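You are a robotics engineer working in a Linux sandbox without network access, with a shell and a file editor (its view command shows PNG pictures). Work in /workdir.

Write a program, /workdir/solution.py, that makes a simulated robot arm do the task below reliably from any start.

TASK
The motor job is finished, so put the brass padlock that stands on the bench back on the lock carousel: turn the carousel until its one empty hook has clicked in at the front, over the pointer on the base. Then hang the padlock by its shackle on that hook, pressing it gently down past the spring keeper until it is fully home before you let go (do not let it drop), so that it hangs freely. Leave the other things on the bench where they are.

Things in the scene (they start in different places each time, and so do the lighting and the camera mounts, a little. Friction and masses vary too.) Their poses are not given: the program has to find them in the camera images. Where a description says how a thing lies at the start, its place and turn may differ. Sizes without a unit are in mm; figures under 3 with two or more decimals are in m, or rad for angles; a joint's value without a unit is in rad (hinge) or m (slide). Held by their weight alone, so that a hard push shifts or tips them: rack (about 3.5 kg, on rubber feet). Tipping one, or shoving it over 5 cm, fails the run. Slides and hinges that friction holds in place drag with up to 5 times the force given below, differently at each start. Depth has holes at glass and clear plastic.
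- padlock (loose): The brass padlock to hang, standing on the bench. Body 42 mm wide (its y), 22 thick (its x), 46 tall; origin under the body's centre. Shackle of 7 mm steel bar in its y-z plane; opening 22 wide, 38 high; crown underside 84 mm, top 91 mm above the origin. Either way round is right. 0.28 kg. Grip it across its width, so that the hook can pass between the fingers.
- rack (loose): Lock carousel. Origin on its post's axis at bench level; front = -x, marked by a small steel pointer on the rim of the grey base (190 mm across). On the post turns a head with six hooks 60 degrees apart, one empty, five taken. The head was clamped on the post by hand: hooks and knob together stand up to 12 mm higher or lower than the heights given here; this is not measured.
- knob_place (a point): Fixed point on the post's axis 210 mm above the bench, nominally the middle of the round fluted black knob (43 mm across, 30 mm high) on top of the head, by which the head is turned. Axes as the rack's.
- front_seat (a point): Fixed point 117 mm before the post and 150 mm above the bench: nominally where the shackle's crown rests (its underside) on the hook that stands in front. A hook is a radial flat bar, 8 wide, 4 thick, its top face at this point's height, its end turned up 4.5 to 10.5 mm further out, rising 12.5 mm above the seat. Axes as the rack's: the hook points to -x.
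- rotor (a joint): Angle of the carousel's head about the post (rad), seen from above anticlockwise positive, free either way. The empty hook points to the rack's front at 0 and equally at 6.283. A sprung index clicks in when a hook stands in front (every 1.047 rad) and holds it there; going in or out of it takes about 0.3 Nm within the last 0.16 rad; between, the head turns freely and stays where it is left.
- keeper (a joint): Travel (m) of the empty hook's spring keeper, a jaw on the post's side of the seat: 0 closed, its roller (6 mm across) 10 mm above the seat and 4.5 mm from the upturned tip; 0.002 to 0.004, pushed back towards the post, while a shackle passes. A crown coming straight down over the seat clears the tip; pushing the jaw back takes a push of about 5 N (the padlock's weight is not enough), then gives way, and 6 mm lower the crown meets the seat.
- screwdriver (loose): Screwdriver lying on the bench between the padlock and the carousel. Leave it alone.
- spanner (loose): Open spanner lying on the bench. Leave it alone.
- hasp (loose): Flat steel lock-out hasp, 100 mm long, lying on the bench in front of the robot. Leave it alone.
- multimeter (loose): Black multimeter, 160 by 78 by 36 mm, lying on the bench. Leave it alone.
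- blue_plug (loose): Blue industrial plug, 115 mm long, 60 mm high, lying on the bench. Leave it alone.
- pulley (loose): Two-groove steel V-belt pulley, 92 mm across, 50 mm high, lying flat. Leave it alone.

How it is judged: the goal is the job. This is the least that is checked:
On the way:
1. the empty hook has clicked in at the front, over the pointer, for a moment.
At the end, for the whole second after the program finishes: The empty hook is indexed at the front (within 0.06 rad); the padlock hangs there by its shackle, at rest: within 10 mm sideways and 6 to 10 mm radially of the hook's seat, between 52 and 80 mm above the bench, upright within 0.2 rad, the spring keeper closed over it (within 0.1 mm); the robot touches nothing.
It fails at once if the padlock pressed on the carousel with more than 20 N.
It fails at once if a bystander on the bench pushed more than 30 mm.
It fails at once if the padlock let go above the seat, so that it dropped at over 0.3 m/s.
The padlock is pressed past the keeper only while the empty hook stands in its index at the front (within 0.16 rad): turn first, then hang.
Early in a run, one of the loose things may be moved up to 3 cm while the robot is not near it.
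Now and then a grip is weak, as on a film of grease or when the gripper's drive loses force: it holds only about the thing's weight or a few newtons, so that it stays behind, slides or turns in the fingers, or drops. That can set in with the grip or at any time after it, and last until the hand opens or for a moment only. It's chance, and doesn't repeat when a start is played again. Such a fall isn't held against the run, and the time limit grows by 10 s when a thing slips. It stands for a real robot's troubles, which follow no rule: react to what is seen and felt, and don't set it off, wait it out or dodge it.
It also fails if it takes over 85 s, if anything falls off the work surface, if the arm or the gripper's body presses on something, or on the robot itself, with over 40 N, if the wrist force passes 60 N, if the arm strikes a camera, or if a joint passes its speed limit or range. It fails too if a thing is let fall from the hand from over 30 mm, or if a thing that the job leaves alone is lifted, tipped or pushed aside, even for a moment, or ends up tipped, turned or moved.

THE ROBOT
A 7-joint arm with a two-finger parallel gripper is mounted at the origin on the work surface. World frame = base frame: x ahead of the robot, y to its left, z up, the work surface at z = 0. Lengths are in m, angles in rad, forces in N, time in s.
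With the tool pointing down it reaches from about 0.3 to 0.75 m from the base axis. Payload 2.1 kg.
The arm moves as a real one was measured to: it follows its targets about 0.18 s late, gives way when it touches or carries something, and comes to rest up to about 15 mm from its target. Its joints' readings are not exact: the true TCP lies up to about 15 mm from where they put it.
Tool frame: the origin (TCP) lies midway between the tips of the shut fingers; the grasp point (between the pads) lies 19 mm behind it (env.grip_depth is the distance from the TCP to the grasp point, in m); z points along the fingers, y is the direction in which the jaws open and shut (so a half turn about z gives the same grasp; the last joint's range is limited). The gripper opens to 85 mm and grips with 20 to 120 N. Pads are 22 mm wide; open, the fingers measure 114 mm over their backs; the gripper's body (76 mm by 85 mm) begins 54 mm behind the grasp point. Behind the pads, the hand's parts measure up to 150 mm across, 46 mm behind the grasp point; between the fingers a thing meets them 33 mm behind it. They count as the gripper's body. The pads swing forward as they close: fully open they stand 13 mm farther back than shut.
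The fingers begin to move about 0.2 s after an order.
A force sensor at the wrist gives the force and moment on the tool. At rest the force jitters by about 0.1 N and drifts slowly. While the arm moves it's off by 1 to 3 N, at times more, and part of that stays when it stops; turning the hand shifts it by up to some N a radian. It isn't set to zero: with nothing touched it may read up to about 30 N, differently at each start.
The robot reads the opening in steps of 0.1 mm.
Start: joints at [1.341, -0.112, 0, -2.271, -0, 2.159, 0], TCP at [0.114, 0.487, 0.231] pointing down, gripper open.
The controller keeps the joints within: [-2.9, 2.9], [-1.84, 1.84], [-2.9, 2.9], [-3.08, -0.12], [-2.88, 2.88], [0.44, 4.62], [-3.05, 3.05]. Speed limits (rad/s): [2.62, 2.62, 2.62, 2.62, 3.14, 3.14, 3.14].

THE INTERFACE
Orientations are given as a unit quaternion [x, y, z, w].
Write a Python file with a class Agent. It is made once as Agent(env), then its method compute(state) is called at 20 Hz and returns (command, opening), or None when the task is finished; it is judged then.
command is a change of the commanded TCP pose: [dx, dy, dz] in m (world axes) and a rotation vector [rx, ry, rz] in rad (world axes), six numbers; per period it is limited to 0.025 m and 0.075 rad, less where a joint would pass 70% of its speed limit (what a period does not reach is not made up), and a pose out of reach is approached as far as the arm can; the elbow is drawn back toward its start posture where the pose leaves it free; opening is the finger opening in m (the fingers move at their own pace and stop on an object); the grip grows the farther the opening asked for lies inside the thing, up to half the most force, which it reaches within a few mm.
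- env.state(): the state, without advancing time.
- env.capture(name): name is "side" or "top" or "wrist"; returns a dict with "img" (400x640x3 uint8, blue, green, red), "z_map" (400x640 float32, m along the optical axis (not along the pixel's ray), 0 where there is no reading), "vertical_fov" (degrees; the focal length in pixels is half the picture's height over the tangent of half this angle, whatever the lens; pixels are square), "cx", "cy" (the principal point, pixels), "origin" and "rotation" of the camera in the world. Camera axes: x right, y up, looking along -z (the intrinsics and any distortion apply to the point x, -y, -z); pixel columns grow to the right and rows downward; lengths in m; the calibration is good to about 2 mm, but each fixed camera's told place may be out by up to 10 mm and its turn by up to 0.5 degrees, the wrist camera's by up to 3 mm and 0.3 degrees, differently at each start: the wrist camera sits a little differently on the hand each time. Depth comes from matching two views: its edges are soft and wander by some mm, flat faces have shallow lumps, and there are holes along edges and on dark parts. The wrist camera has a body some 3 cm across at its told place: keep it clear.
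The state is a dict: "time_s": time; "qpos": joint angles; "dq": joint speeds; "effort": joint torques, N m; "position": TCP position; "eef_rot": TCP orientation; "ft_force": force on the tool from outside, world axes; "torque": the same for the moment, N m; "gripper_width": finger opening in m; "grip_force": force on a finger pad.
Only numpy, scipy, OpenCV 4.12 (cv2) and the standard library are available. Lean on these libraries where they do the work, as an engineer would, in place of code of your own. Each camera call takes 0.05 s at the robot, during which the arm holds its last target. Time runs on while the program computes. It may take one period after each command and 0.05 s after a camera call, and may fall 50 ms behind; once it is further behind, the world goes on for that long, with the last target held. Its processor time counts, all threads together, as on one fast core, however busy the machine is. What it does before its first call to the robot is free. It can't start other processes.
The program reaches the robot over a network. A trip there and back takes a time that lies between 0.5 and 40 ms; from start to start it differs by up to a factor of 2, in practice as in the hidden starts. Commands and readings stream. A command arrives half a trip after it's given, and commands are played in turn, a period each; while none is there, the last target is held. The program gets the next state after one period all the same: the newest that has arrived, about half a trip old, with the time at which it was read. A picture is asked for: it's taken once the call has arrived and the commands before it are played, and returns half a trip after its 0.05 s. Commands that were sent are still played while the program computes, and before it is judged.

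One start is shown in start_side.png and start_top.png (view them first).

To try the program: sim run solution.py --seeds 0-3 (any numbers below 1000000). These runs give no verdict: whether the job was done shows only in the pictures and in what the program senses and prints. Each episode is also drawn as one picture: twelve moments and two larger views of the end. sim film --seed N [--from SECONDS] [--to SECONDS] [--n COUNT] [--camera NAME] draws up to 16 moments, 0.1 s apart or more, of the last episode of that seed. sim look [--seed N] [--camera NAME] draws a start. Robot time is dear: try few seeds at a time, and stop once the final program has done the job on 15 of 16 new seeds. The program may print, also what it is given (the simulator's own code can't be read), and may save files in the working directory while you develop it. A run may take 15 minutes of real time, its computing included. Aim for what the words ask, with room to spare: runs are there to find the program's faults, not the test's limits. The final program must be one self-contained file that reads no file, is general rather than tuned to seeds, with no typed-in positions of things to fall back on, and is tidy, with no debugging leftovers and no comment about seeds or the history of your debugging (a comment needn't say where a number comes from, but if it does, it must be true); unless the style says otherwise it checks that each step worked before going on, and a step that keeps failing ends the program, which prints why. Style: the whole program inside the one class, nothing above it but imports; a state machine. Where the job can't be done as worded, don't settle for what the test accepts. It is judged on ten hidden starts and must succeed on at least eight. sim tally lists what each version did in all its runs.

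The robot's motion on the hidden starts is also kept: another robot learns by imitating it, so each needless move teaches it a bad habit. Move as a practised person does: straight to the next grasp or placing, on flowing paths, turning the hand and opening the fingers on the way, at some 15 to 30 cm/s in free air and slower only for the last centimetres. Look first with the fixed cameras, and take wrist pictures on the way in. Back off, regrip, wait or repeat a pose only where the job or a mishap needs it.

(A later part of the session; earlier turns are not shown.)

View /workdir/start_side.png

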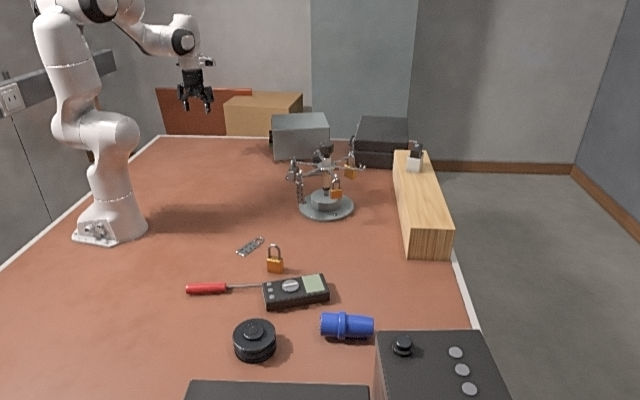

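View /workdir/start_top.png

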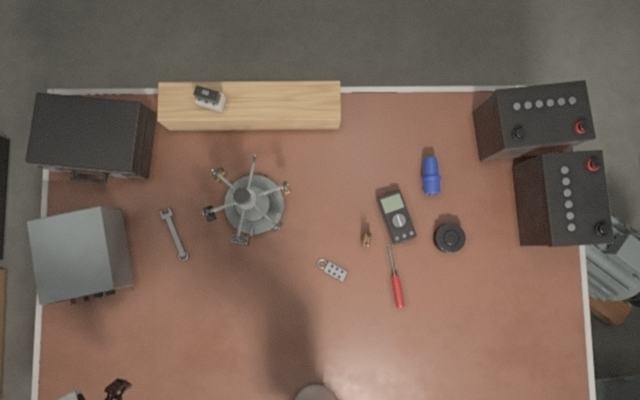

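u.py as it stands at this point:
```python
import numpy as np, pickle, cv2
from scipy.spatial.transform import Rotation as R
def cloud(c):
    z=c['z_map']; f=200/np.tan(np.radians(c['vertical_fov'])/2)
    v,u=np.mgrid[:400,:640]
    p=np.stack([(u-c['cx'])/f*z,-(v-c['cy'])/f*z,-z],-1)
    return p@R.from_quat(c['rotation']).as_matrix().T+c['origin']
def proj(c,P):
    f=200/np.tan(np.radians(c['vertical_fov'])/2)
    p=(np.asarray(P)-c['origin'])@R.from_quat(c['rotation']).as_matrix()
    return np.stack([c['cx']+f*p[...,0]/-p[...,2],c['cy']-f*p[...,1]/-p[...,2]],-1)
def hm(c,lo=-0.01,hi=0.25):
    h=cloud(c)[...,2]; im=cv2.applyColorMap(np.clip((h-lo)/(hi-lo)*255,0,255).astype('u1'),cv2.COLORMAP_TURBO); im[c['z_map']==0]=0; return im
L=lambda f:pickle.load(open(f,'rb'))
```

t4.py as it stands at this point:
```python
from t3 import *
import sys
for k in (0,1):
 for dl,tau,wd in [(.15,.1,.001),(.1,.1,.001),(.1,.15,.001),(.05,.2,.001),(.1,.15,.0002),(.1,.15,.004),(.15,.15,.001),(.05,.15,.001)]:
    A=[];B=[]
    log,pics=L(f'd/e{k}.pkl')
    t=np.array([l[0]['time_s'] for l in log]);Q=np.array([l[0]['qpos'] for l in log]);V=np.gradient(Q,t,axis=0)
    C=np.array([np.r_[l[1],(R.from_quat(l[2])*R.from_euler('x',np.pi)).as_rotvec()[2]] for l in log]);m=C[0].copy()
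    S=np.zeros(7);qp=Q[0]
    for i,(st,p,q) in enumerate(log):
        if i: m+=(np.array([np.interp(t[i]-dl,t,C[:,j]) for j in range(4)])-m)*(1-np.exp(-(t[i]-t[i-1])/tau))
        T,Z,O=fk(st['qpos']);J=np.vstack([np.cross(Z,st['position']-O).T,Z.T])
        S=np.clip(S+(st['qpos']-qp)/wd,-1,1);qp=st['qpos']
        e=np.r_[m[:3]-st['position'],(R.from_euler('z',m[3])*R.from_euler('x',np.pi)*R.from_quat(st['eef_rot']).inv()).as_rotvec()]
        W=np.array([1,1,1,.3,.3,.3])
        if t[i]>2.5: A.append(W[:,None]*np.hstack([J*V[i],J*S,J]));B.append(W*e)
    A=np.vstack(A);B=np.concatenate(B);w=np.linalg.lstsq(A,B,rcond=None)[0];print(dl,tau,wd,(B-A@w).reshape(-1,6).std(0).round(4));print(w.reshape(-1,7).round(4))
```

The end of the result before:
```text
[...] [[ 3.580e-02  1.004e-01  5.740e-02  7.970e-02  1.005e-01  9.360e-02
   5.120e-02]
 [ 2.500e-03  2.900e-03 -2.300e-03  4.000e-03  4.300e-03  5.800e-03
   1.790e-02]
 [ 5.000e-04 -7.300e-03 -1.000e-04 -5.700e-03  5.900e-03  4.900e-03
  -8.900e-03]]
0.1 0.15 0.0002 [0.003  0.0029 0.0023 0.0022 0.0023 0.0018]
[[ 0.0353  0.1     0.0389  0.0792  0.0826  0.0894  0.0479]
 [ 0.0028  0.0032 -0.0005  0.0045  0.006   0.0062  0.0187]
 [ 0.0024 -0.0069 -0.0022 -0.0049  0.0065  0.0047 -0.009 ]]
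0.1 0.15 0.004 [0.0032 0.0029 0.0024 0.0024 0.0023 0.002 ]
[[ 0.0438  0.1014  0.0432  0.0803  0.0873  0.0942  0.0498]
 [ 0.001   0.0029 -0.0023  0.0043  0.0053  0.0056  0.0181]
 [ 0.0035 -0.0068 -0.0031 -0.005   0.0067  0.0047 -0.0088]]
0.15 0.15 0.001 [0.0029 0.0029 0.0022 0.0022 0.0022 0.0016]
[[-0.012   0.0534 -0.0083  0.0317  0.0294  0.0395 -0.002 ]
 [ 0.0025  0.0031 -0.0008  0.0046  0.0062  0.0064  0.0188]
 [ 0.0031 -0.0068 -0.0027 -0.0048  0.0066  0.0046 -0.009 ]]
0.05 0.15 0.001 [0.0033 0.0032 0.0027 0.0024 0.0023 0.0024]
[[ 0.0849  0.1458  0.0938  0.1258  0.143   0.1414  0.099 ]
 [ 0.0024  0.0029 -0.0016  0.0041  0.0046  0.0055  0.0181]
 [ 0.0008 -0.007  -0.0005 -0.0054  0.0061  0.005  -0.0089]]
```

```bash
cd /workdir; cat > t5.py <<'E'
from u import *
ims=[]
for i in range(8):
    d=L(f'd/c{i}.pkl');c=d['wrist'];st=d['st']
    Q=((cloud(c)-st['position'])@R.from_quat(st['eef_rot']).as_matrix())[c['z_map']>0]*1e3
    o=[]
    for sg in(-1,1):
        f=Q[(Q[:,2]<0)&(Q[:,2]>-45)&(Q[:,1]*sg>30)&(Q[:,1]*sg<60)&(abs(Q[:,0])<20)]
        mid=f[(f[:,2]<-22)]
        y=np.median(mid[abs(mid[:,0])<5,1]); x=np.median(mid[((mid[:,1]-y)*sg>2.5)&((mid[:,1]-y)*sg<6)&(mid[:,0]<-5),0])
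        z=np.percentile(f[(abs(f[:,0]-x-11)<8)&(abs(f[:,1]-y)<1.2),2],99)
        o+=[x,y,z]
    print(np.round(o,2))
    if i<2:
        im=np.zeros((600,1400,3),'u1');q=Q[(Q[:,2]<10)&(abs(Q[:,1])<80)&(abs(Q[:,0])<50)&(Q[:,2]>-105)]
        im[(q[:,2]*5+540).astype(int),(q[:,1]*5+400).astype(int)]=cv2.applyColorMap(np.clip(q[:,0]*3+128,0,255).astype('u1'),cv2.COLORMAP_TURBO)[:,0]
        im[(q[:,2]*5+540).astype(int),(q[:,0]*5+1100).astype(int)]=255
        im[40::50,::5]=128;ims.append(im)
cv2.imwrite('a.png',np.vstack(ims))
E
python3 t5.py
```

View /workdir/a.png

```text
[ -9.15 -43.27 -15.04  -9.12  42.59 -15.93]
[-11.14 -42.29 -12.54 -11.47  43.29 -16.52]
[ -8.71 -42.68 -15.47  -8.98  42.95 -14.95]
[ -9.93 -40.09 -14.41  -9.7   45.27 -15.88]
[-11.49 -42.24  -9.92 -11.09  43.33 -12.91]
[-11.32 -43.07 -18.   -11.33  42.21 -18.28]
[-10.89 -41.37 -11.24 -10.87  44.32 -15.77]
[-13.08 -42.68 -12.99 -13.39  42.46 -13.55]
```

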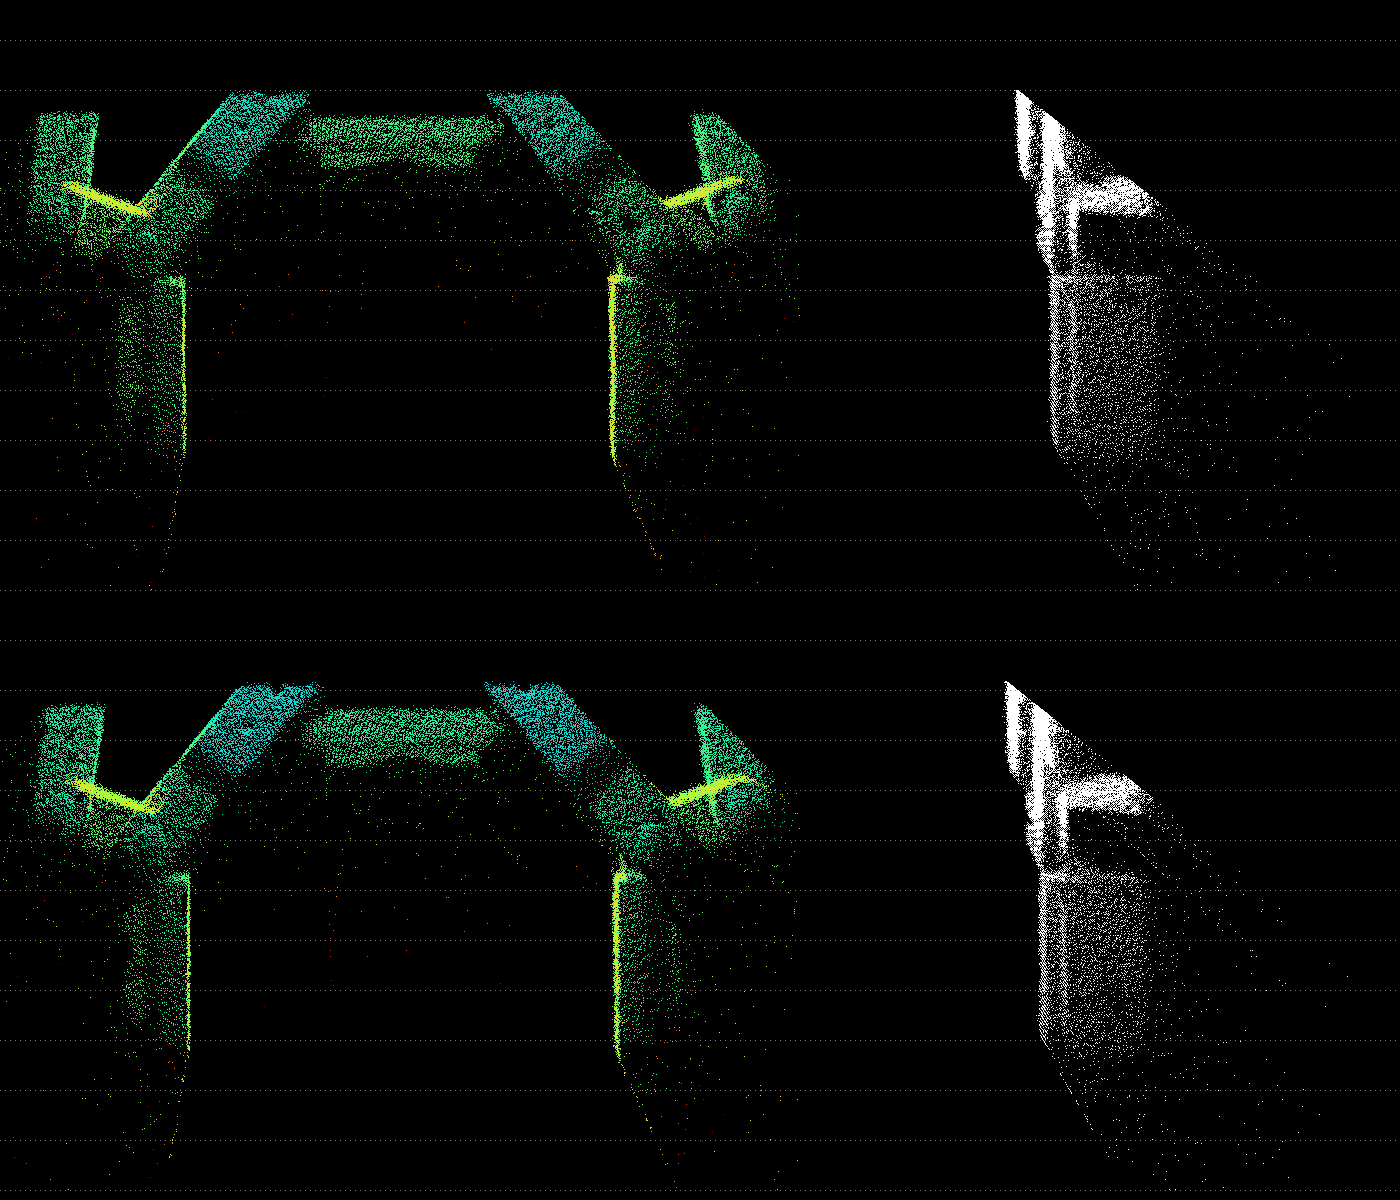

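```bash
cd /workdir; cat > solution.py <<'E'
import cv2
import numpy as np
from scipy import ndimage
from scipy.optimize import least_squares
from scipy.spatial.transform import Rotation


class Agent:
    """Turns the carousel's empty hook to the front and hangs the brass padlock on it.

    A state machine: each state is a method do_<state>, called once a period, that returns the
    next state's name or None to stay. A hand pose is [x, y, z, yaw, pitch] of the TCP, with the
    fingers pointing straight down at pitch 0.
    """

    PERIOD = 0.05
    TRIES = 4

    # Arm.
    LINK_A = (0, 0, 0, 0.0825, -0.0825, 0, 0.088)
    LINK_D = (0.333, 0, 0.316, 0, 0.384, 0, 0)
    LINK_TWIST = (0, -1, 1, 1, -1, 1, 1)  # quarter turns
    STICTION = np.array([0.0022, 0.003, 0.0015, 0.0042, 0.007, 0.0045, 0.014])  # rad
    DELAY, LAG = 0.17, 0.11
    SPEED, TURN_RATE = 0.28, 1.35
    PAD_HALF_WIDTH = 0.011

    # Carousel.
    HOOK_STEP = np.pi / 3
    SEAT_RADIUS = 0.117
    KNOB_OVER_SEAT = 0.075  # the knob's top face
    TIP_OUT, TIP_RISE = 0.0075, 0.0125

    # Padlock.
    BODY_HALF = np.array([0.011, 0.021, 0.023])
    ARCH_HEIGHT, ARCH_RADIUS, BAR_RADIUS = 0.073, 0.0145, 0.0035
    CROWN = np.array([0, 0, 0.084])  # underside
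    GRIP_HEIGHT = 0.050

    # How the job is done.
    KNOB_OPENING, LOCK_OPENING, SHUT_ON_THING = 0.075, 0.064, 0.02
    THREAD_HEIGHT, THREAD_START, PRESS_OUT = 0.023, 0.036, 0.0012
    SEAT_FORCE, MOST_FORCE = 6.0, 13.0

    def __init__(self, env):
        self.env = env
        self.state, self.fresh, self.since = "survey", True, 0.0
        self.failures = {}
        self.opening = 0.085
        self.lens_offset = np.zeros(3)
        self.level_goal = np.zeros(3)
        self.front = None
        self.ref = None

    def compute(self, state):
        self.sense(state)
        while self.state != "end":
            following = getattr(self, "do_" + self.state)()
            self.fresh = following is not None
            if following is None:
                return self.servo(), self.opening
            self.state, self.since = following, self.now
        return None

    def retry(self, why, state):
        """Names the state that mends a failed step, or ends the program if it keeps failing."""
        self.failures[why] = self.failures.get(why, 0) + 1
        if self.failures[why] >= self.TRIES:
            print("Giving up:", why)
            return "end"
        print("Trying again:", why)
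        return state

    @property
    def elapsed(self):
        return self.now - self.since

    # ------------------------------------------------------------------ geometry

    @staticmethod
    def wrap(angle, period=2 * np.pi):
        return (angle + period / 2) % period - period / 2

    @staticmethod
    def heading(angle):
        return np.array([np.cos(angle), np.sin(angle), 0.0])

    @staticmethod
    def attitude(pose):
        return Rotation.from_euler("ZYX", [pose[3], pose[4], np.pi])

    @staticmethod
    def along_across(points, centre, angle):
        x, y = points[:, 0] - centre[0], points[:, 1] - centre[1]
        return x * np.cos(angle) + y * np.sin(angle), y * np.cos(angle) - x * np.sin(angle)

    def jacobian(self, joints, tcp):
        frame, columns = np.eye(4), []
        for q, a, d, twist in zip(joints, self.LINK_A, self.LINK_D, self.LINK_TWIST):
            c, s, ct, st = np.cos(q), np.sin(q), 1 - abs(twist), twist
            frame = frame @ [[c, -s, 0, a], [s * ct, c * ct, -st, -st * d],
                             [s * st, c * st, ct, ct * d], [0, 0, 0, 1]]
            columns.append(np.r_[np.cross(frame[:3, 2], tcp - frame[:3, 3]), frame[:3, 2]])
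        return np.array(columns).T

    # ------------------------------------------------------------------ motion

    def sense(self, state):
        self.now, self.joints = state["time_s"], state["qpos"]
        self.tcp, self.hand = state["position"], Rotation.from_quat(state["eef_rot"])
        self.width = state["gripper_width"]
        if self.ref is None:
            self.ref = np.r_[self.tcp, self.hand.as_euler("ZYX")[0], 0.0]
            self.moves, self.history = [], [(self.now, self.ref.copy())]
            self.expected = self.ref.copy()
            self.sent_position, self.sent_attitude = self.tcp, self.hand
            self.level, self.trim, self.joint_sense = np.zeros(3), np.zeros(6), np.zeros(7)
            self.touching, self.forces, self.sensed_at = False, [], self.now
        self.forces = self.forces[-5:] + [state["ft_force"]]
        times, refs = zip(*self.history)
        delayed = [np.interp(self.now - self.DELAY, times, axis) for axis in np.transpose(refs)]
        self.expected += (delayed - self.expected) * (1 - np.exp((self.sensed_at - self.now) / self.LAG))
        self.sensed_at = self.now

    @property
    def goal(self):
        return self.ref + sum(steps.sum(axis=0) for steps in self.moves)

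    @property
    def time_to_go(self):
        return max((len(steps) for steps in self.moves), default=0) * self.PERIOD

    def move(self, position=None, yaw=None, pitch=None, speed=SPEED, least=0.4):
        """Adds a smooth stroke on top of those under way, so that corners are rounded."""
        goal = self.goal
        target = goal.copy()
        for part, value in ((slice(3), position), (3, yaw), (4, pitch)):
            if value is not None:
                target[part] = value
        change = target - goal
        cruise = max(np.linalg.norm(change[:3]) / speed, np.linalg.norm(change[3:]) / self.TURN_RATE)
        ramp = np.clip(cruise, 0.2, 0.45)
        duration = max(cruise + ramp, least)
        t = np.arange(self.PERIOD / 2, duration, self.PERIOD)
        pace = 1 - np.cos(np.pi * np.minimum(np.minimum(t, duration - t) / ramp, 1))
        self.moves.append(np.outer(pace / pace.sum(), change))

    def nudge(self, shift):
        self.moves.append(np.r_[shift, 0, 0][None])

    def halt(self):
        """Drops the strokes under way, and the lead that the target has on the arm."""
        self.moves = [(self.expected - self.ref)[None]]

    def arrived(self, within=0.002, patience=1.0):
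        """True once the hand is at its goal, or has had its time to get there."""
        if self.moves:
            self.moved_at = self.now
            return False
        near = np.linalg.norm(self.tcp - self.ref[:3]) < within
        turned = np.abs(self.expected - self.ref)[3:].max() < 0.015
        return (near and turned) or self.now - self.moved_at > patience

    def servo(self):
        """The next command: the planned pose, plus what makes up for the joints' friction."""
        before = self.ref
        self.ref = self.ref + sum(steps[0] for steps in self.moves)
        self.moves = [steps[1:] for steps in self.moves if len(steps) > 1]
        self.history = self.history[-12:] + [(self.now, self.ref)]
        self.level += 0.2 * (self.level_goal - self.level)
        unlevel = Rotation.from_rotvec(-self.level)

        step = np.r_[(self.ref - before)[:3], (self.attitude(self.ref) * self.attitude(before).inv()).as_rotvec()]
        jacobian = self.jacobian(self.joints, self.tcp)
        if not self.touching:
            self.joint_sense = np.clip(self.joint_sense + np.linalg.pinv(jacobian) @ step / 0.002, -1, 1)
            error = np.r_[self.expected[:3] - self.tcp,
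                          (unlevel * self.attitude(self.expected) * self.hand.inv()).as_rotvec()]
            lead = np.linalg.norm((self.ref - self.expected) * [1, 1, 1, 0.15, 0.3])
            self.trim += 2.0 * self.PERIOD * error / (1 + (lead / 0.02) ** 2)
            self.trim = np.clip(self.trim, -np.repeat([0.015, 0.05], 3), np.repeat([0.015, 0.05], 3))
        extra = self.trim + jacobian @ (self.STICTION * self.joint_sense)

        shift = self.ref[:3] + extra[:3] - self.sent_position
        wanted = Rotation.from_rotvec(extra[3:]) * unlevel * self.attitude(self.ref)
        turn = (wanted * self.sent_attitude.inv()).as_rotvec()
        shift *= 0.024 / max(np.linalg.norm(shift), 0.024)
        turn *= 0.074 / max(np.linalg.norm(turn), 0.074)
        self.sent_position = self.sent_position + shift
        self.sent_attitude = Rotation.from_rotvec(turn) * self.sent_attitude
        return np.r_[shift, turn]

    def tare(self):
        self.force_zero = np.mean(self.forces, axis=0)

    @property
    def force(self):
        return np.mean(self.forces[-2:], axis=0) - self.force_zero

    # ------------------------------------------------------------------ pictures

    @staticmethod
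    def unproject(picture):
        """World points of the pixels that have depth, with their colours and the areas they cover."""
        depth = picture["z_map"]
        rows, columns = np.nonzero(depth)
        z = depth[rows, columns]
        size = z * np.tan(np.radians(picture["vertical_fov"]) / 2) / (depth.shape[0] / 2)
        local = np.array([(columns - picture["cx"]) * size, (picture["cy"] - rows) * size, -z])
        points = (Rotation.from_quat(picture["rotation"]).as_matrix() @ local).T + picture["origin"]
        return points, (rows, columns), size ** 2

    @staticmethod
    def bench_plane(points):
        """Slopes and offset of the bench, z = a x + b y + c."""
        sample = points[::37]
        terms = np.c_[sample[:, :2], np.ones(len(sample))]
        plane = np.zeros(3)
        for band in (0.025, 0.012, 0.006, 0.004, 0.003):
            on = np.abs(sample[:, 2] - terms @ plane) < band
            plane = np.linalg.lstsq(terms[on], sample[on, 2], rcond=None)[0]
        return plane

    @staticmethod
    def is_brass(picture, pixels):
        return cv2.inRange(cv2.cvtColor(picture["img"], cv2.COLOR_BGR2HSV), (13, 105, 40), (30, 255, 255))[pixels] > 0

    def look_fixed(self, name):
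        """What a fixed camera sees over the bench within reach; z is the height above the bench."""
        picture = self.env.capture(name)
        points, pixels, area = self.unproject(picture)
        reach = (points[:, 0] > 0.15) & (points[:, 0] < 0.85) & (np.abs(points[:, 1]) < 0.55)
        plane = self.bench_plane(points[reach])
        points[:, 2] -= points[:, :2] @ plane[:2] + plane[2]
        keep = reach & (points[:, 2] > 0.01)
        return points[keep], area[keep], self.is_brass(picture, pixels)[keep]

    def look_wrist(self):
        """Takes a wrist picture, levelled about the TCP so that the bench is flat in it.

        Leaves the points above the bench in self.seen, and in self.seen_local in the hand's frame.
        """
        picture = self.env.capture("wrist")
        hand = Rotation.from_quat(picture["rotation"]) * self.lens_attitude.inv()
        tcp = picture["origin"] - hand.apply(self.lens_position)
        points, pixels, area = self.unproject(picture)
        points -= hand.apply(self.lens_offset)
        a, b, c = self.bench_plane(points)
        keep = points[:, 2] - (points[:, :2] @ [a, b] + c) > 0.006
        self.level_goal = np.array([-b, a, 0])
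        level = Rotation.from_rotvec(self.level_goal)
        self.bench = tcp[2] + level.apply([0, 0, c] - tcp)[2]
        self.seen_tcp, self.seen_hand = tcp, level * hand
        self.seen_local = (points[keep] - tcp) @ hand.as_matrix()
        self.seen = self.seen_local @ self.seen_hand.as_matrix().T + tcp
        self.seen_area, self.seen_brass = area[keep], self.is_brass(picture, pixels)[keep]
        x, y, z = self.seen_local.T
        self.seen_clear = (z > 0.003) | (np.abs(x) > 0.045) | (np.abs(y) > 0.085)

    def calibrate_wrist(self):
        """Finds how the wrist camera sits on the hand from the open finger pads."""
        picture = self.env.capture("wrist")
        self.lens_position = self.hand.inv().apply(picture["origin"] - self.tcp)
        self.lens_attitude = self.hand.inv() * Rotation.from_quat(picture["rotation"])
        local = (self.unproject(picture)[0] - self.tcp) @ self.hand.as_matrix()
        x, y, _ = local[(local[:, 2] < -0.022) & (local[:, 2] > -0.045)].T
        corners = []
        for side in (-1, 1):
            face = np.median(y[(np.abs(x) < 0.005) & (np.abs(side * y - self.width / 2) < 0.01)])
            edge = np.median(x[(np.abs(side * (y - face) - 0.004) < 0.002) & (np.abs(x + 0.012) < 0.007)])
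            corners.append([edge + self.PAD_HALF_WIDTH, face, 0])
        self.lens_offset = np.nan_to_num(np.mean(corners, axis=0))

    @staticmethod
    def clusters(points, cell):
        """Index arrays of the groups of points that hang together, seen from above."""
        if not len(points):
            return []
        cells = tuple(((points[:, :2] - points[:, :2].min(axis=0)) / cell).astype(int).T)
        grid = np.zeros(np.max(cells, axis=1) + 1, bool)
        grid[cells] = True
        labels, count = ndimage.label(grid, np.ones((3, 3)))
        return [np.nonzero(labels[cells] == label)[0] for label in range(1, count + 1)]

    # ------------------------------------------------------------------ the carousel

    def spot_knob(self, points, area):
        """The knob in a fixed camera's view: a small top at knob height with free air around it."""
        high = np.nonzero((points[:, 2] > 0.19) & (points[:, 2] < 0.255))[0]
        best, best_area = None, 0.0005
        for group in self.clusters(points[high], 0.008):
            top = points[high[group]]
            centre = np.median(top, axis=0)
            radius = np.hypot(*(points[:, :2] - centre[:2]).T)
            crowded = area[(radius > 0.04) & (radius < 0.09) & (points[:, 2] > 0.09)].sum() > 0.006
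            base = area[(radius < 0.1) & (points[:, 2] < 0.07)].sum() > 0.005
            size = area[high[group]].sum()
            if base and not crowded and best_area < size < 0.003:
                best, best_area = np.r_[centre[:2], np.percentile(top[:, 2], 75)], size
        return best

    def hook_phase(self, points, post, seat_height):
        x, y = (points[:, :2] - post[:2]).T
        radius = np.hypot(x, y)
        on = (radius > 0.04) & (radius < 0.135) & (np.abs(points[:, 2] - seat_height + 0.01) < 0.035)
        return np.angle(np.exp(6j * np.arctan2(y[on], x[on])).sum()) / 6

    def hook_loads(self, points, area, post, seat_height, hooks):
        """For each hook, the area seen hanging under it."""
        below = (points[:, 2] < seat_height - 0.015) & (points[:, 2] > seat_height - 0.075)
        loads = []
        for angle in hooks:
            along, across = self.along_across(points[below], post, angle)
            loads.append(area[below][(np.abs(along - self.SEAT_RADIUS) < 0.02) & (np.abs(across) < 0.03)].sum())
        return np.array(loads)

    def measure_carousel(self):
        """Updates post, seat height, pointer and empty hook from the last wrist picture."""
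        near = self.seen_clear & (np.hypot(*(self.seen[:, :2] - self.post[:2]).T) < 0.19)
        points, area = self.seen[near], self.seen_area[near]
        height = points[:, 2] - self.bench
        knob = points[(height > 0.2) & (height < 0.25) & (np.hypot(*(points[:, :2] - self.post[:2]).T) < 0.075)]
        if len(knob) < 300:
            return False
        top = knob[knob[:, 2] > np.percentile(knob[:, 2], 80) - 0.003]
        post, seat_height = top.mean(axis=0), np.median(top[:, 2]) - self.KNOB_OVER_SEAT

        radius = np.hypot(*(points[:, :2] - post[:2]).T)
        bars = points[(radius > 0.04) & (radius < 0.095) & (np.abs(points[:, 2] - seat_height) < 0.004)]
        if len(bars) < 300:
            return False
        seat_height = np.median(bars[:, 2])
        phase = self.hook_phase(bars, post, seat_height)
        bars = bars[::len(bars) // 600 + 1]
        spokes = np.round((np.arctan2(*(bars - post)[:, 1::-1].T) - phase) / self.HOOK_STEP) * self.HOOK_STEP
        fit = least_squares(lambda p: self.along_across(bars, p, p[2] + spokes)[1], [*post[:2], phase],
                            loss="soft_l1", f_scale=0.004, x_scale=[1, 1, 15])
        if np.std(fit.fun) > 0.005:
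            return False
        self.post, self.seat_height = np.r_[fit.x[:2], 0], seat_height
        self.find_pointer(points[height < 0.04])

        hooks = fit.x[2] + self.HOOK_STEP * np.arange(6)
        loads = self.hook_loads(points, area, self.post, seat_height, hooks)
        ends = points[np.abs(points[:, 2] - seat_height - 0.005) < 0.012]
        in_view = np.array([np.sum(np.linalg.norm((ends - self.post - 0.122 * self.heading(angle))[:, :2], axis=1)
                                   < 0.006) > 15 for angle in hooks])
        bare = loads < 0.0001
        if not bare.any():
            return False
        choice = hooks[bare & in_view] if (bare & in_view).any() else hooks[bare]
        self.empty = choice[np.argmin(np.abs(self.wrap(choice - self.empty)))]
        return True

    def find_pointer(self, points):
        """The pointer is the ridge that runs out to the rim of the base."""
        offset = points[:, :2] - self.post[:2]
        radius, angle = np.hypot(*offset.T), np.arctan2(offset[:, 1], offset[:, 0])
        rim = (radius > 0.068) & (radius < 0.093)
        if rim.sum() < 300:
            return
        rise = points[:, 2] - np.median(points[rim, 2])
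        ridge = angle[rim & (rise > 0.004) & (rise < 0.013)]
        if len(ridge) < 20:
            return
        together = np.abs(self.wrap(ridge[:, None] - ridge)) < 0.08
        ridge = ridge[together[np.argmax(together.sum(axis=1))]]
        if len(ridge) >= 40:
            self.front = np.angle(np.exp(1j * ridge).sum())

    @property
    def seat(self):
        return self.post + self.SEAT_RADIUS * self.heading(self.empty) + [0, 0, self.seat_height]

    # ------------------------------------------------------------------ the padlock

    def spot_padlock(self, views):
        """The largest patch of brass on the bench, clear of the carousel and of anything tall."""
        points, area, brass = (np.concatenate(part) for part in zip(*views))
        tall = points[points[:, 2] > 0.11]
        pick = brass & (points[:, 2] < 0.06)
        points, area = points[pick], area[pick]
        best, best_area = None, 0.00008
        for group in self.clusters(points, 0.012):
            centre, size = np.median(points[group], axis=0), area[group].sum()
            if best_area < size < 0.006 and np.sum(np.hypot(*(tall - centre)[:, :2].T) < 0.04) < 10:
                best, best_area = centre, size
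        return best

    def padlock_distance(self, local):
        """Signed distance from the padlock's surface of points given in its own frame."""
        beyond = np.abs(local - [0, 0, self.BODY_HALF[2]]) - self.BODY_HALF
        body = np.linalg.norm(np.maximum(beyond, 0), axis=1) + np.minimum(beyond.max(axis=1), 0)
        x, y, z = local.T
        off_arch = np.hypot(y, np.maximum(z - self.ARCH_HEIGHT, 0)) - self.ARCH_RADIUS
        shackle = np.sqrt(x ** 2 + off_arch ** 2 + np.minimum(z - 0.046, 0) ** 2) - self.BAR_RADIUS
        return np.where(np.abs(body) < np.abs(shackle), body, shackle)

    def fit_padlock(self, points, place, guess):
        """Fits the padlock to points; place maps parameters to its origin and attitude.

        Returns the parameters and the share of the points that lie on the surface.
        """
        points = points[::len(points) // 400 + 1]

        def distance(parameters):
            origin, attitude = place(parameters)
            return self.padlock_distance((points - origin) @ attitude.as_matrix())

        fit = least_squares(distance, guess, loss="soft_l1", f_scale=0.001, x_scale="jac", max_nfev=15, ftol=1e-3)
        return fit.x, np.mean(np.abs(fit.fun) < 0.002)

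    def measure_padlock(self):
        """Updates the standing padlock's place and yaw from the last wrist picture."""
        height = self.seen[:, 2] - self.bench
        near = self.seen_clear & (np.hypot(*(self.seen[:, :2] - self.lock[:2]).T) < 0.09)
        brass = self.seen[near & self.seen_brass & (height > 0.012) & (height < 0.055)]
        groups = self.clusters(brass, 0.004)
        if not groups:
            return False
        centre = np.median(brass[max(groups, key=len)], axis=0)
        points = self.seen[near & (height > 0.025) & (np.hypot(*(self.seen[:, :2] - centre[:2]).T) < 0.034)]
        arch = points[points[:, 2] - self.bench > 0.07, :2]
        if len(arch) < 30:
            return False
        across = np.linalg.eigh(np.cov(arch.T))[1][:, 0]
        guess = [*arch.mean(axis=0), np.arctan2(across[1], across[0])]
        (x, y, yaw), share = self.fit_padlock(
            points, lambda p: (np.array([p[0], p[1], self.bench]), Rotation.from_euler("z", p[2])), guess)
        if share < 0.6:
            return False
        self.lock, self.lock_yaw = np.array([x, y, self.bench]), yaw
        return True

    def measure_held(self):
        """Updates the padlock's pose in the hand's frame from the last wrist picture."""
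        x, y, z = self.seen_local.T
        between = (np.abs(y) < self.width / 2 - 0.0015) & (z > -0.047)
        under = (np.abs(y) < 0.025) & (z > 0.002)
        points = self.seen_local[(between | under) & (z < 0.075) & (np.abs(x) < 0.04)]
        if self.hook_in_view:
            world = self.seen_hand.apply(points) + self.seen_tcp
            along, across = self.along_across(world, self.seat, self.empty)
            points = points[(np.abs(across) > 0.009) | (along > 0.018) | (world[:, 2] < self.seat_height - 0.009)]
        if len(points) < 300:
            return False

        def place(p):
            attitude = Rotation.from_euler("XZY", [np.pi, p[3], p[4]])
            return p[:3] - attitude.apply(self.CROWN), attitude

        held, share = self.fit_padlock(points, place, self.held)
        if share < 0.6:
            return False
        self.held = held
        return True
E
cat > t6.py <<'E'
from u import *
import time, solution
from solution import Agent
np.set_printoptions(precision=4,suppress=True,linewidth=160)
class Env:
    def capture(s,n): return s.d[n]
e=Env();rows=[]
for i in range(8):
    e.d=L(f'd/c{i}.pkl');a=Agent(e);a.sense(e.d['st']);t=time.process_time();a.calibrate_wrist()
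    V=[a.look_fixed(n) for n in('top','side')]
    K=[a.spot_knob(*v[:2]) for v in V];k=K[0]
    hooks=a.hook_phase(V[0][0],k,k[2]-.075)+np.arange(6)*np.pi/3
    print(i,a.lens_offset,K,a.spot_padlock(V),hooks[0].round(2),round(time.process_time()-t,3))
    for v,kk in zip(V,K): print('    ',(a.hook_loads(v[0],v[1],k if kk is None else kk,k[2]-.075,hooks)*1e6).round())
for k in(0,1):
    log,pics=L(f'd/e{k}.pkl');a=Agent(e);e.d=L('d/c0.pkl');a.sense(e.d['st']);a.calibrate_wrist();a.lens_offset*=0
    a.post=pics[1]['st']['position']*[1,1,0];a.empty=0;a.lock=pics[5]['st']['position']
    for i,c in enumerate(pics):
        e.d={'wrist':c};t=time.process_time();a.look_wrist();t1=time.process_time()
        if i<3:
            ok=a.measure_carousel();print(k,i,ok,a.bench.round(4),a.post,getattr(a,'seat_height',0),a.front,a.empty,t1-t,time.process_time()-t1)
            if ok: print((a.hook_loads(a.seen[a.seen_clear],a.seen_area[a.seen_clear],a.post,a.seat_height,a.empty+np.arange(6)*np.pi/3)*1e6).round())
            if i==1:
                q=a.seen-a.post-[0,0,a.bench];q=q[(q[:,2]<.04)&(abs(q[:,:2]).max(1)<.11)];im=np.zeros((660,660,3),'u1')
                for p,cc in zip(q,cv2.applyColorMap(np.clip((q[:,2]-.01)*255/.02,0,255).astype('u1'),cv2.COLORMAP_TURBO)[:,0]): cv2.circle(im,(int(330-p[1]*3000),int(330-p[0]*3000)),2,cc.tolist(),-1)
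                rows.append(im)
        elif i>3: print(k,i,a.measure_padlock(),a.lock,a.lock_yaw,time.process_time()-t1)
cv2.imwrite('a.png',np.hstack(rows))
E
OMP_NUM_THREADS=1 OPENBLAS_NUM_THREADS=1 python3 t6.py
```

View /workdir/a.png

```text
0 [ 0.0018 -0.0003  0.    ] [array([0.4917, 0.2403, 0.2206]), array([0.4867, 0.2321, 0.2184])] [ 0.5015 -0.2917  0.0396] -0.46 0.108
     [ 369.  218. 1077.  661.  654.  225.]
     [ 605.   37.  107.  593. 1173. 1093.]
1 [-0.0003  0.0005  0.    ] [array([0.5618, 0.1457, 0.2166]), array([0.571 , 0.1451, 0.2121])] [ 0.4577 -0.2448  0.0435] -0.26 0.08
     [ 45. 774. 634. 845. 235. 311.]
     [  0. 809. 257. 744. 621. 751.]
2 [0.0021 0.0002 0.    ] [array([0.5651, 0.1401, 0.2267]), array([0.5723, 0.1312, 0.2225])] [ 0.4774 -0.2378  0.0416] -0.25 0.077
     [440. 171. 854. 543. 786. 128.]
     [ 569.  109.   92.  676. 1348. 1151.]
3 [0.0012 0.0026 0.    ] [array([0.6066, 0.1687, 0.2194]), array([0.6161, 0.1422, 0.218 ])] [ 0.6424 -0.2694  0.0437] -0.09 0.072
     [130. 980. 608. 769. 145. 357.]
     [   0.  881.  621. 1251.  829.  771.]
4 [-0.0003  0.0005  0.    ] [array([0.5753, 0.1499, 0.2277]), array([0.5787, 0.1306, 0.2238])] [ 0.484  -0.2803  0.0424] 0.22 0.075
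     [822. 573. 799.  51. 442.  71.]
     [1027.  607. 1085.    0.  689.    0.]
5 [-0.0003 -0.0004  0.    ] [array([0.604 , 0.0188, 0.2377]), array([0.6108, 0.0152, 0.2323])] [ 0.5014 -0.2133  0.0427] -0.51 0.073
     [484. 211. 571. 517. 625. 304.]
     [ 676.    0.   66.  762. 1238. 1325.]
6 [0.0001 0.0015 0.    ] [array([0.6506, 0.0991, 0.22  ]), array([0.6466, 0.0883, 0.2173])] [ 0.3762 -0.293   0.0364] 0.49 0.076
     [580. 197. 584. 472. 567. 346.]
     [ 242.   64.  679.  845. 1643.  429.]
7 [-0.0022 -0.0001  0.    ] [array([0.58  , 0.1516, 0.2154]), array([0.5795, 0.1309, 0.2108])] [ 0.5547 -0.3567  0.0379] 0.37 0.056
     [816. 605. 860.  90. 368. 147.]
     [914. 435. 943. 141. 691.   0.]
0 0 False 0.0078 [0.6003 0.1651 0.    ] 0 None 0 0.029718536999999934 0.0040215999999999585
0 1 True 0.0083 [0.6213 0.1546 0.    ] 0.15368600248118092 -2.8550765270823097 -0.06602613335482771 0.027925973000000104 0.013951963000000012
[  46. 1134.  623.  726.  541.  763.]
0 2 False 0.0073 [0.6213 0.1546 0.    ] 0.15368600248118092 -2.8550765270823097 -0.06602613335482771 0.02906795700000009 0.003757232999999971
0 4 True [ 0.6399 -0.2928  0.0088] -2.0633892260380544 0.008280166000000033
0 5 True [ 0.6405 -0.2928  0.0086] -2.0940380242552665 0.008824729999999947
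0 6 True [ 0.6431 -0.2878  0.0086] -2.063122838794574 0.007358605999999934
0 7 True [ 0.6416 -0.2921  0.0088] -2.0531063025713823 0.008016486000000045
1 0 True 0.0059 [0.4977 0.2482 0.    ] 0.15299359187427145 -2.863356532679909 0.5997658304950677 0.020087191000000004 0.011248758000000025
[  25.  925.  743. 1008. 1114.    0.]
1 1 True 0.0063 [0.4964 0.2449 0.    ] 0.15336675213918013 -2.8683220970005032 0.6021533885863035 0.023902658999999993 0.015269221000000055
[  35. 1005.  570.  873.  717.  723.]
1 2 True 0.0057 [0.4963 0.2478 0.    ] 0.15276808865236696 -2.860718126972734 0.6045777238130876 0.02242748700000008 0.011409424000000001
[  12. 1098.  676.  906.  755.  644.]
1 4 True [ 0.5137 -0.2738  0.0067] -2.5203280600191422 0.005842085000000052
1 5 True [ 0.5143 -0.2738  0.0068] -2.558993803587482 0.006392127000000025
1 6 True [ 0.5125 -0.2717  0.007 ] -2.5664268149776377 0.0067542869999999144
1 7 True [ 0.5139 -0.2734  0.007 ] -2.5380465339594998 0.0070456170000001705
```

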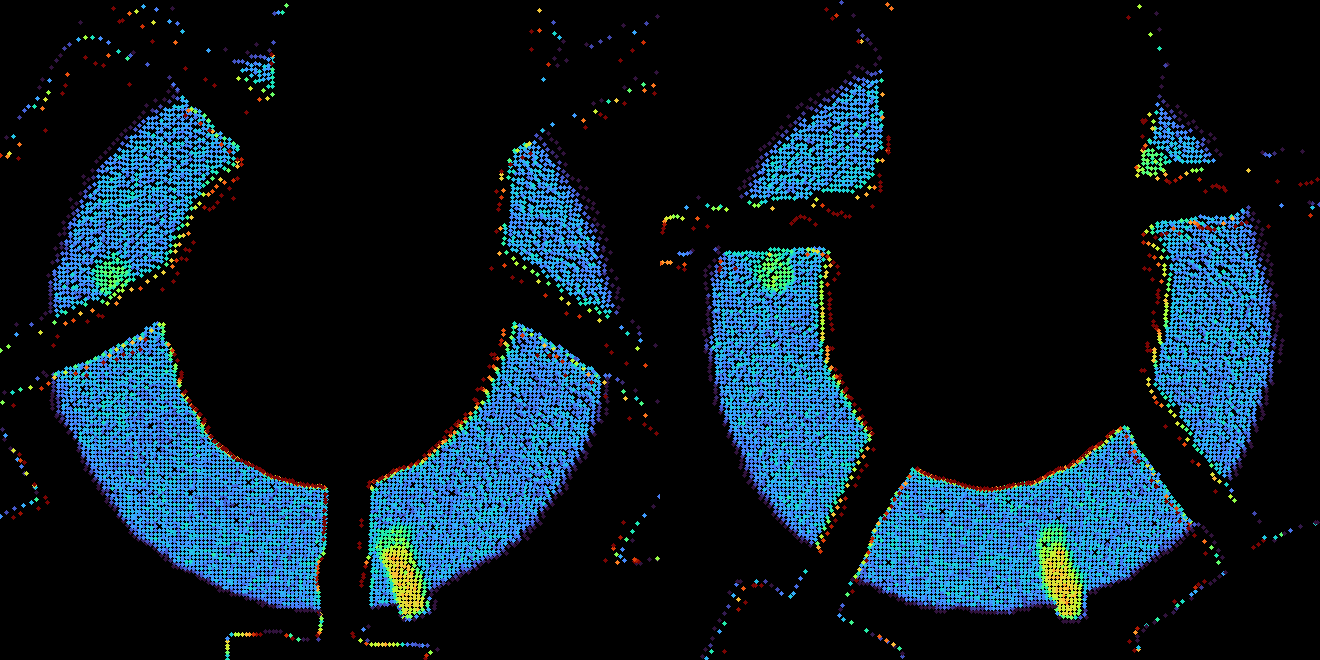

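```bash
cd /workdir; python3 - <<'E'
s=open('solution.py').read()
s=s.replace('''        """World points of the pixels that have depth, with their colours and the areas they cover."""
        depth = picture["z_map"]
        rows, columns = np.nonzero(depth)
''','''        """World points, pixels and areas of the depth readings, without those smeared across an edge."""
        depth, window = picture["z_map"], np.ones((3, 3), np.uint8)
        span = cv2.dilate(depth, window) - cv2.erode(np.where(depth > 0, depth, np.float32(9)), window)
        rows, columns = np.nonzero((depth > 0) & (span < 0.05 * depth))
''')
s=s.replace("        self.front = None\n","        self.front = None\n        self.hook_in_view = False\n")
s+='''
    def hand_for_crown(self, out, up):
        """Where the TCP belongs for the held crown to be this far out from the seat and above it."""
        crown = self.seat + out * self.heading(self.empty) + [0, 0, up]
        return crown - self.attitude([0, 0, 0, self.hang_yaw, 0]).apply(self.held[:3])

    @property
    def hang_yaw(self):
        return self.wrap(self.empty + np.pi)

    # ------------------------------------------------------------------ states

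    def do_survey(self):
        views = [self.look_fixed("top"), self.look_fixed("side")]
        knobs = [self.spot_knob(points, area) for points, area, _ in views]
        self.lock = self.spot_padlock(views)
        if knobs[0] is None or self.lock is None:
            return self.retry("the fixed cameras do not show carousel and padlock", "survey")
        self.calibrate_wrist()
        self.post, self.seat_height = knobs[0] * [1, 1, 0], knobs[0][2] - self.KNOB_OVER_SEAT
        hooks = self.hook_phase(views[0][0], self.post, self.seat_height) + self.HOOK_STEP * np.arange(6)
        loads = sum(self.hook_loads(points, area, knob, self.seat_height, hooks)
                    for (points, area, _), knob in zip(views, knobs) if knob is not None)
        self.empty = hooks[np.argmin(loads)]
        self.turn = self.wrap(np.pi - self.empty)
        return "view_carousel"

    def knob_yaw(self):
        """The hand's yaw nearest to the present one that leaves the wrist room for the turn."""
        room = max(1.4, abs(self.turn) / 2)
        return np.clip(self.goal[3], -room - min(self.turn, 0), room - max(self.turn, 0))

    def do_view_carousel(self):
        if self.fresh:
            self.opening = self.KNOB_OPENING
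            self.move(self.post + [0, 0, self.seat_height + 0.145], self.knob_yaw(), 0)
        if self.time_to_go > 0.05:
            return None
        self.look_wrist()
        if not self.measure_carousel() or self.front is None:
            self.move(yaw=self.goal[3] - np.copysign(0.5, self.goal[3]))
            return self.retry("the wrist camera does not show hooks and pointer", "view_carousel")
        return "reach_knob"

    def do_reach_knob(self):
        if self.fresh:
            self.turn += self.wrap(self.front - self.empty - self.turn)
            self.move(self.post + [0, 0, self.goal[2]], self.knob_yaw(), least=0.5)
            self.move(self.post + [0, 0, self.seat_height + 0.047], speed=0.2, least=self.time_to_go + 0.3)
        return "grip_knob" if self.arrived(0.0015) else None

    def do_grip_knob(self):
        if self.fresh:
            self.tare()
            self.opening, self.touching = self.SHUT_ON_THING, True
        if self.elapsed < 0.6:
            return None
        return "turn"

    def do_turn(self):
        if self.fresh:
            self.end_yaw = self.goal[3] + self.turn
            self.move(yaw=self.end_yaw + np.copysign(0.015, self.turn))
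        if self.time_to_go > 0 or abs(self.expected[3] - self.ref[3]) > 0.02:
            return None
        self.empty += self.turn
        return "leave_knob"

    def do_leave_knob(self):
        if self.fresh:
            self.opening = self.KNOB_OPENING
        if self.width < 0.052:
            return None
        self.touching = False
        return "check_index"

    def do_check_index(self):
        if self.fresh:
            self.move(self.post + [0, 0, self.seat_height + 0.115])
        if self.time_to_go > 0:
            return None
        self.look_wrist()
        if not self.measure_carousel():
            return self.retry("the wrist camera does not show hooks and pointer", "view_carousel")
        self.turn = self.wrap(self.front - self.empty)
        if abs(self.turn) > 0.06:
            return self.retry("the empty hook has not clicked in at the front", "reach_knob")
        return "view_padlock"

    def do_view_padlock(self):
        if self.fresh:
            self.opening = self.LOCK_OPENING
            self.move(np.r_[self.lock[:2], self.goal[2]], 0)
            self.lowering = False
        if not self.lowering and np.hypot(*(self.expected - self.post[[0, 1, 2, 2, 2]])[:2]) > 0.15:
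            self.lowering = True
            self.move(np.r_[self.lock[:2], 0.16], least=self.time_to_go)
        if self.time_to_go > 0.05:
            return None
        self.look_wrist()
        if not self.measure_padlock():
            return self.retry("the wrist camera does not show the padlock", "view_padlock")
        return "reach_padlock"

    def do_reach_padlock(self):
        if self.fresh:
            self.move(np.r_[self.lock[:2], 0.11], self.wrap(self.lock_yaw, np.pi))
        if self.time_to_go > 0.05:
            return None
        self.look_wrist()
        self.measure_padlock()
        return "lower_on_padlock"

    def do_lower_on_padlock(self):
        if self.fresh:
            self.move(np.r_[self.lock[:2], self.goal[2]], self.goal[3] + self.wrap(self.lock_yaw - self.goal[3], np.pi))
            self.move(self.lock + [0, 0, self.GRIP_HEIGHT], speed=0.15)
        return "grip_padlock" if self.arrived() else None

    def do_grip_padlock(self):
        if self.fresh:
            self.opening, self.touching = self.SHUT_ON_THING, True
        if self.elapsed < 0.6:
            return None
        self.touching = False
        self.held = np.array([0, 0, self.GRIP_HEIGHT - self.CROWN[2], 0, 0])
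        return "lift"

    def do_lift(self):
        if self.fresh:
            self.move(np.r_[self.goal[:2], self.hand_for_crown(0, self.THREAD_HEIGHT)[2]])
        return "carry" if self.time_to_go < 0.3 else None

    def do_carry(self):
        if self.fresh:
            side = np.sign(self.along_across(self.lock[None], self.post, self.empty)[1][0])
            self.move(self.hand_for_crown(0.08, self.THREAD_HEIGHT) + side * 0.13 * self.heading(self.empty + np.pi / 2), self.hang_yaw)
        return "line_up" if self.time_to_go < 0.45 else None

    def do_line_up(self):
        if self.fresh:
            self.move(self.hand_for_crown(self.THREAD_START, self.THREAD_HEIGHT))
        if not self.arrived():
            return None
        self.look_wrist()
        self.hook_in_view = True
        self.measure_held()
        return "thread"

    def do_thread(self):
        if self.fresh:
            self.tare()
            self.move(self.hand_for_crown(self.PRESS_OUT, self.THREAD_HEIGHT), speed=0.05)
        if np.linalg.norm(self.force) > 6:
            return "end"
        if not self.arrived(0.001):
            return None
        self.look_wrist()
        self.measure_held()
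        return "press"

    def do_press(self):
        if self.fresh:
            self.tare()
            self.move(self.hand_for_crown(self.PRESS_OUT, -0.02), speed=0.015)
        if self.expected[2] < self.hand_for_crown(0, 0.014)[2]:
            self.touching = True
        if self.force[2] > 10 or not self.moves:
            self.halt()
            self.look_wrist()
            return "release"

    def do_release(self):
        self.opening = self.LOCK_OPENING
        return "withdraw" if self.width > 0.055 else None

    def do_withdraw(self):
        if self.fresh:
            self.touching = False
            self.move(self.goal[:3] + [0, 0, 0.12])
        if self.arrived():
            self.look_wrist()
            return "end"
'''
open('solution.py','w').write(s)
E
cat > dbg_tail.py <<'E'

import pickle as _pk, time as _tm
_Base=Agent
class _Env:
    def __init__(s,env,a): s.env=env; s.a=a
    def capture(s,n):
        c=s.env.capture(n); s.a._pics.append(dict(c,name=n,state=s.a.state,t=s.a.now)); return c
    def __getattr__(s,k): return getattr(s.env,k)
class Agent(_Base):
    def __init__(s,env):
        np.set_printoptions(precision=4,suppress=True,linewidth=200)
        s._log=[];s._pics=[];s._last=None
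        super().__init__(_Env(env,s))
    def _vars(s):
        return {k:(v.copy() if isinstance(v,np.ndarray) else v) for k,v in s.__dict__.items() if not k.startswith(('seen','_','env','moves','history'))}
    def look_wrist(s):
        v=s._vars(); r=super().look_wrist(); s._pics[-1]['vars']=v; return r
    def compute(s,st):
        if not s._log: s._id='%.3f'%abs(st['ft_force'][0])
        try: r=super().compute(st)
        except Exception:
            import traceback; print(traceback.format_exc()); r=None
        s._log.append(dict(st,state=s.state,ref=s.ref.copy(),exp=s.expected.copy(),sent=s.sent_position.copy(),trim=s.trim.copy(),zero=getattr(s,'force_zero',np.zeros(3)).copy(),cmd=r))
        if r is None:
            o=[];p=None
            for l in s._log:
                if l['state']!=p: p=l['state']; o.append('%s %.1f'%(p,l['time_s']))
            print('ID',s._id,' | '.join(o))
            _pk.dump((s._log,s._pics,s._vars()),open(f'd/r{s._id}.pkl','wb'))
        return r
def _wrap(name,show):
    if not hasattr(_Base,name): return
    def f(s,*a,**k):
        r=getattr(_Base,name)(s,*a,**k); print(' %.1f'%s.now,s.state,name,r,*[np.round(x,4) if x is not None else None for x in show(s)]); return r
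    setattr(Agent,name,f)
_wrap('measure_carousel',lambda s:(s.post[:2],s.seat_height-s.bench,s.front,s.wrap(s.empty)))
_wrap('measure_padlock',lambda s:(s.lock,getattr(s,'lock_yaw',None)))
_wrap('measure_held',lambda s:(s.held,s.width))
_wrap('measure_hook',lambda s:(s.seat,))
E
cat > go.sh <<'E'
cat solution.py dbg_tail.py ${2:-} > dbg.py; sim run dbg.py --seeds $1
E
cat > tr.py <<'E'
from u import *
import sys
np.set_printoptions(precision=1,suppress=True,linewidth=200,floatmode='fixed')
log,pics,V=L(f'd/r{sys.argv[1]}.pkl');step=int(sys.argv[2])
for l in log[::step]:
    if len(sys.argv)>3 and l['state'] not in sys.argv[3:]: continue
    y=R.from_quat(l['eef_rot']).as_euler('ZYX')[0]
    print('%.2f'%l['time_s'],l['state'][:10],l['position']*1e3,'e',(l['position']-l['exp'][:3])*1e3,'yaw %.3f %.3f'%(y,l['exp'][3]),'F',l['ft_force']-l['zero'],'Tz %.2f w %.1f g %.0f'%(l['torque'][2]-log[0]['torque'][2],l['gripper_width']*1e3,l['grip_force']))
E
bash go.sh 0-1
```

```text
seed 0: ran (27.85 s)
  peaks (forces smoothed over 0.04 s; joint_speed as a share of its limit): {'wrist_N': 10.03, 'joint_speed': 0.45}
  printed:
     2.5 view_carousel measure_carousel True [0.4947 0.2455] 0.1473 -2.864 0.6027
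     7.7 check_index measure_carousel True [0.4976 0.2432] 0.1473 -2.7987 -2.9532
    Trying again: the empty hook has not clicked in at the front
     11.7 check_index measure_carousel True [0.4975 0.2431] 0.1473 -2.7939 -2.8413
     14.1 view_padlock measure_padlock True [ 0.5124 -0.2731  0.0067] -2.5615
     14.9 reach_padlock measure_padlock True [ 0.5136 -0.2737  0.0071] -2.546
     19.9 line_up measure_held True [-0.0005  0.0002 -0.0378  0.0055 -0.005 ] 0.0339
     21.2 thread measure_held True [-0.0004  0.0001 -0.0379  0.0022 -0.0038] 0.0339
    ID 6.198 view_carousel 0.0 | reach_knob 2.5 | grip_knob 3.5 | turn 4.2 | leave_knob 6.8 | check_index 7.2 | reach_knob 7.7 | grip_knob 9.6 | turn 10.2 | leave_knob 10.8 | check_index 11.2 | view_padlock 11.7 | reach_padlock 14.1 | lower_on_padlock 14.9 | grip_padlock 15.8 | lift 16.5 | carry 16.8 | line_up 18.2 | thread 19.9 | press 21.2 | release 24.3 | withdraw 24.8 | end 26.5
seed 1: ran (26.91 s)
  peaks (forces smoothed over 0.04 s; joint_speed as a share of its limit): {'wrist_N': 7.99, 'joint_speed': 0.45}
  printed:
     2.7 view_carousel measure_carousel True [0.6205 0.1572] 0.1455 -2.8574 -0.0655
     8.9 check_index measure_carousel True [0.6207 0.1582] 0.1456 -2.8497 -2.8514
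     10.9 view_padlock measure_padlock True [ 0.6408 -0.2884  0.0089] -2.0273
     12.3 reach_padlock measure_padlock True [ 0.6407 -0.2894  0.0088] -2.0569
     18.0 line_up measure_held True [ 0.0008  0.0002 -0.0338 -0.0148 -0.0098] 0.0338
     20.3 thread measure_held True [ 0.0009  0.0002 -0.0338 -0.0129 -0.0081] 0.0338
    ID 1.760 view_carousel 0.0 | reach_knob 2.7 | grip_knob 4.7 | turn 5.3 | leave_knob 8.0 | check_index 8.4 | view_padlock 8.9 | reach_padlock 10.9 | lower_on_padlock 12.3 | grip_padlock 14.0 | lift 14.7 | carry 15.0 | line_up 16.2 | thread 18.0 | press 20.3 | release 23.5 | withdraw 24.0 | end 25.5
seed 0 drawn, picture: /workdir/pics/film_12_0.png
seed 1 drawn, picture: /workdir/pics/film_12_1.png
2 run
```

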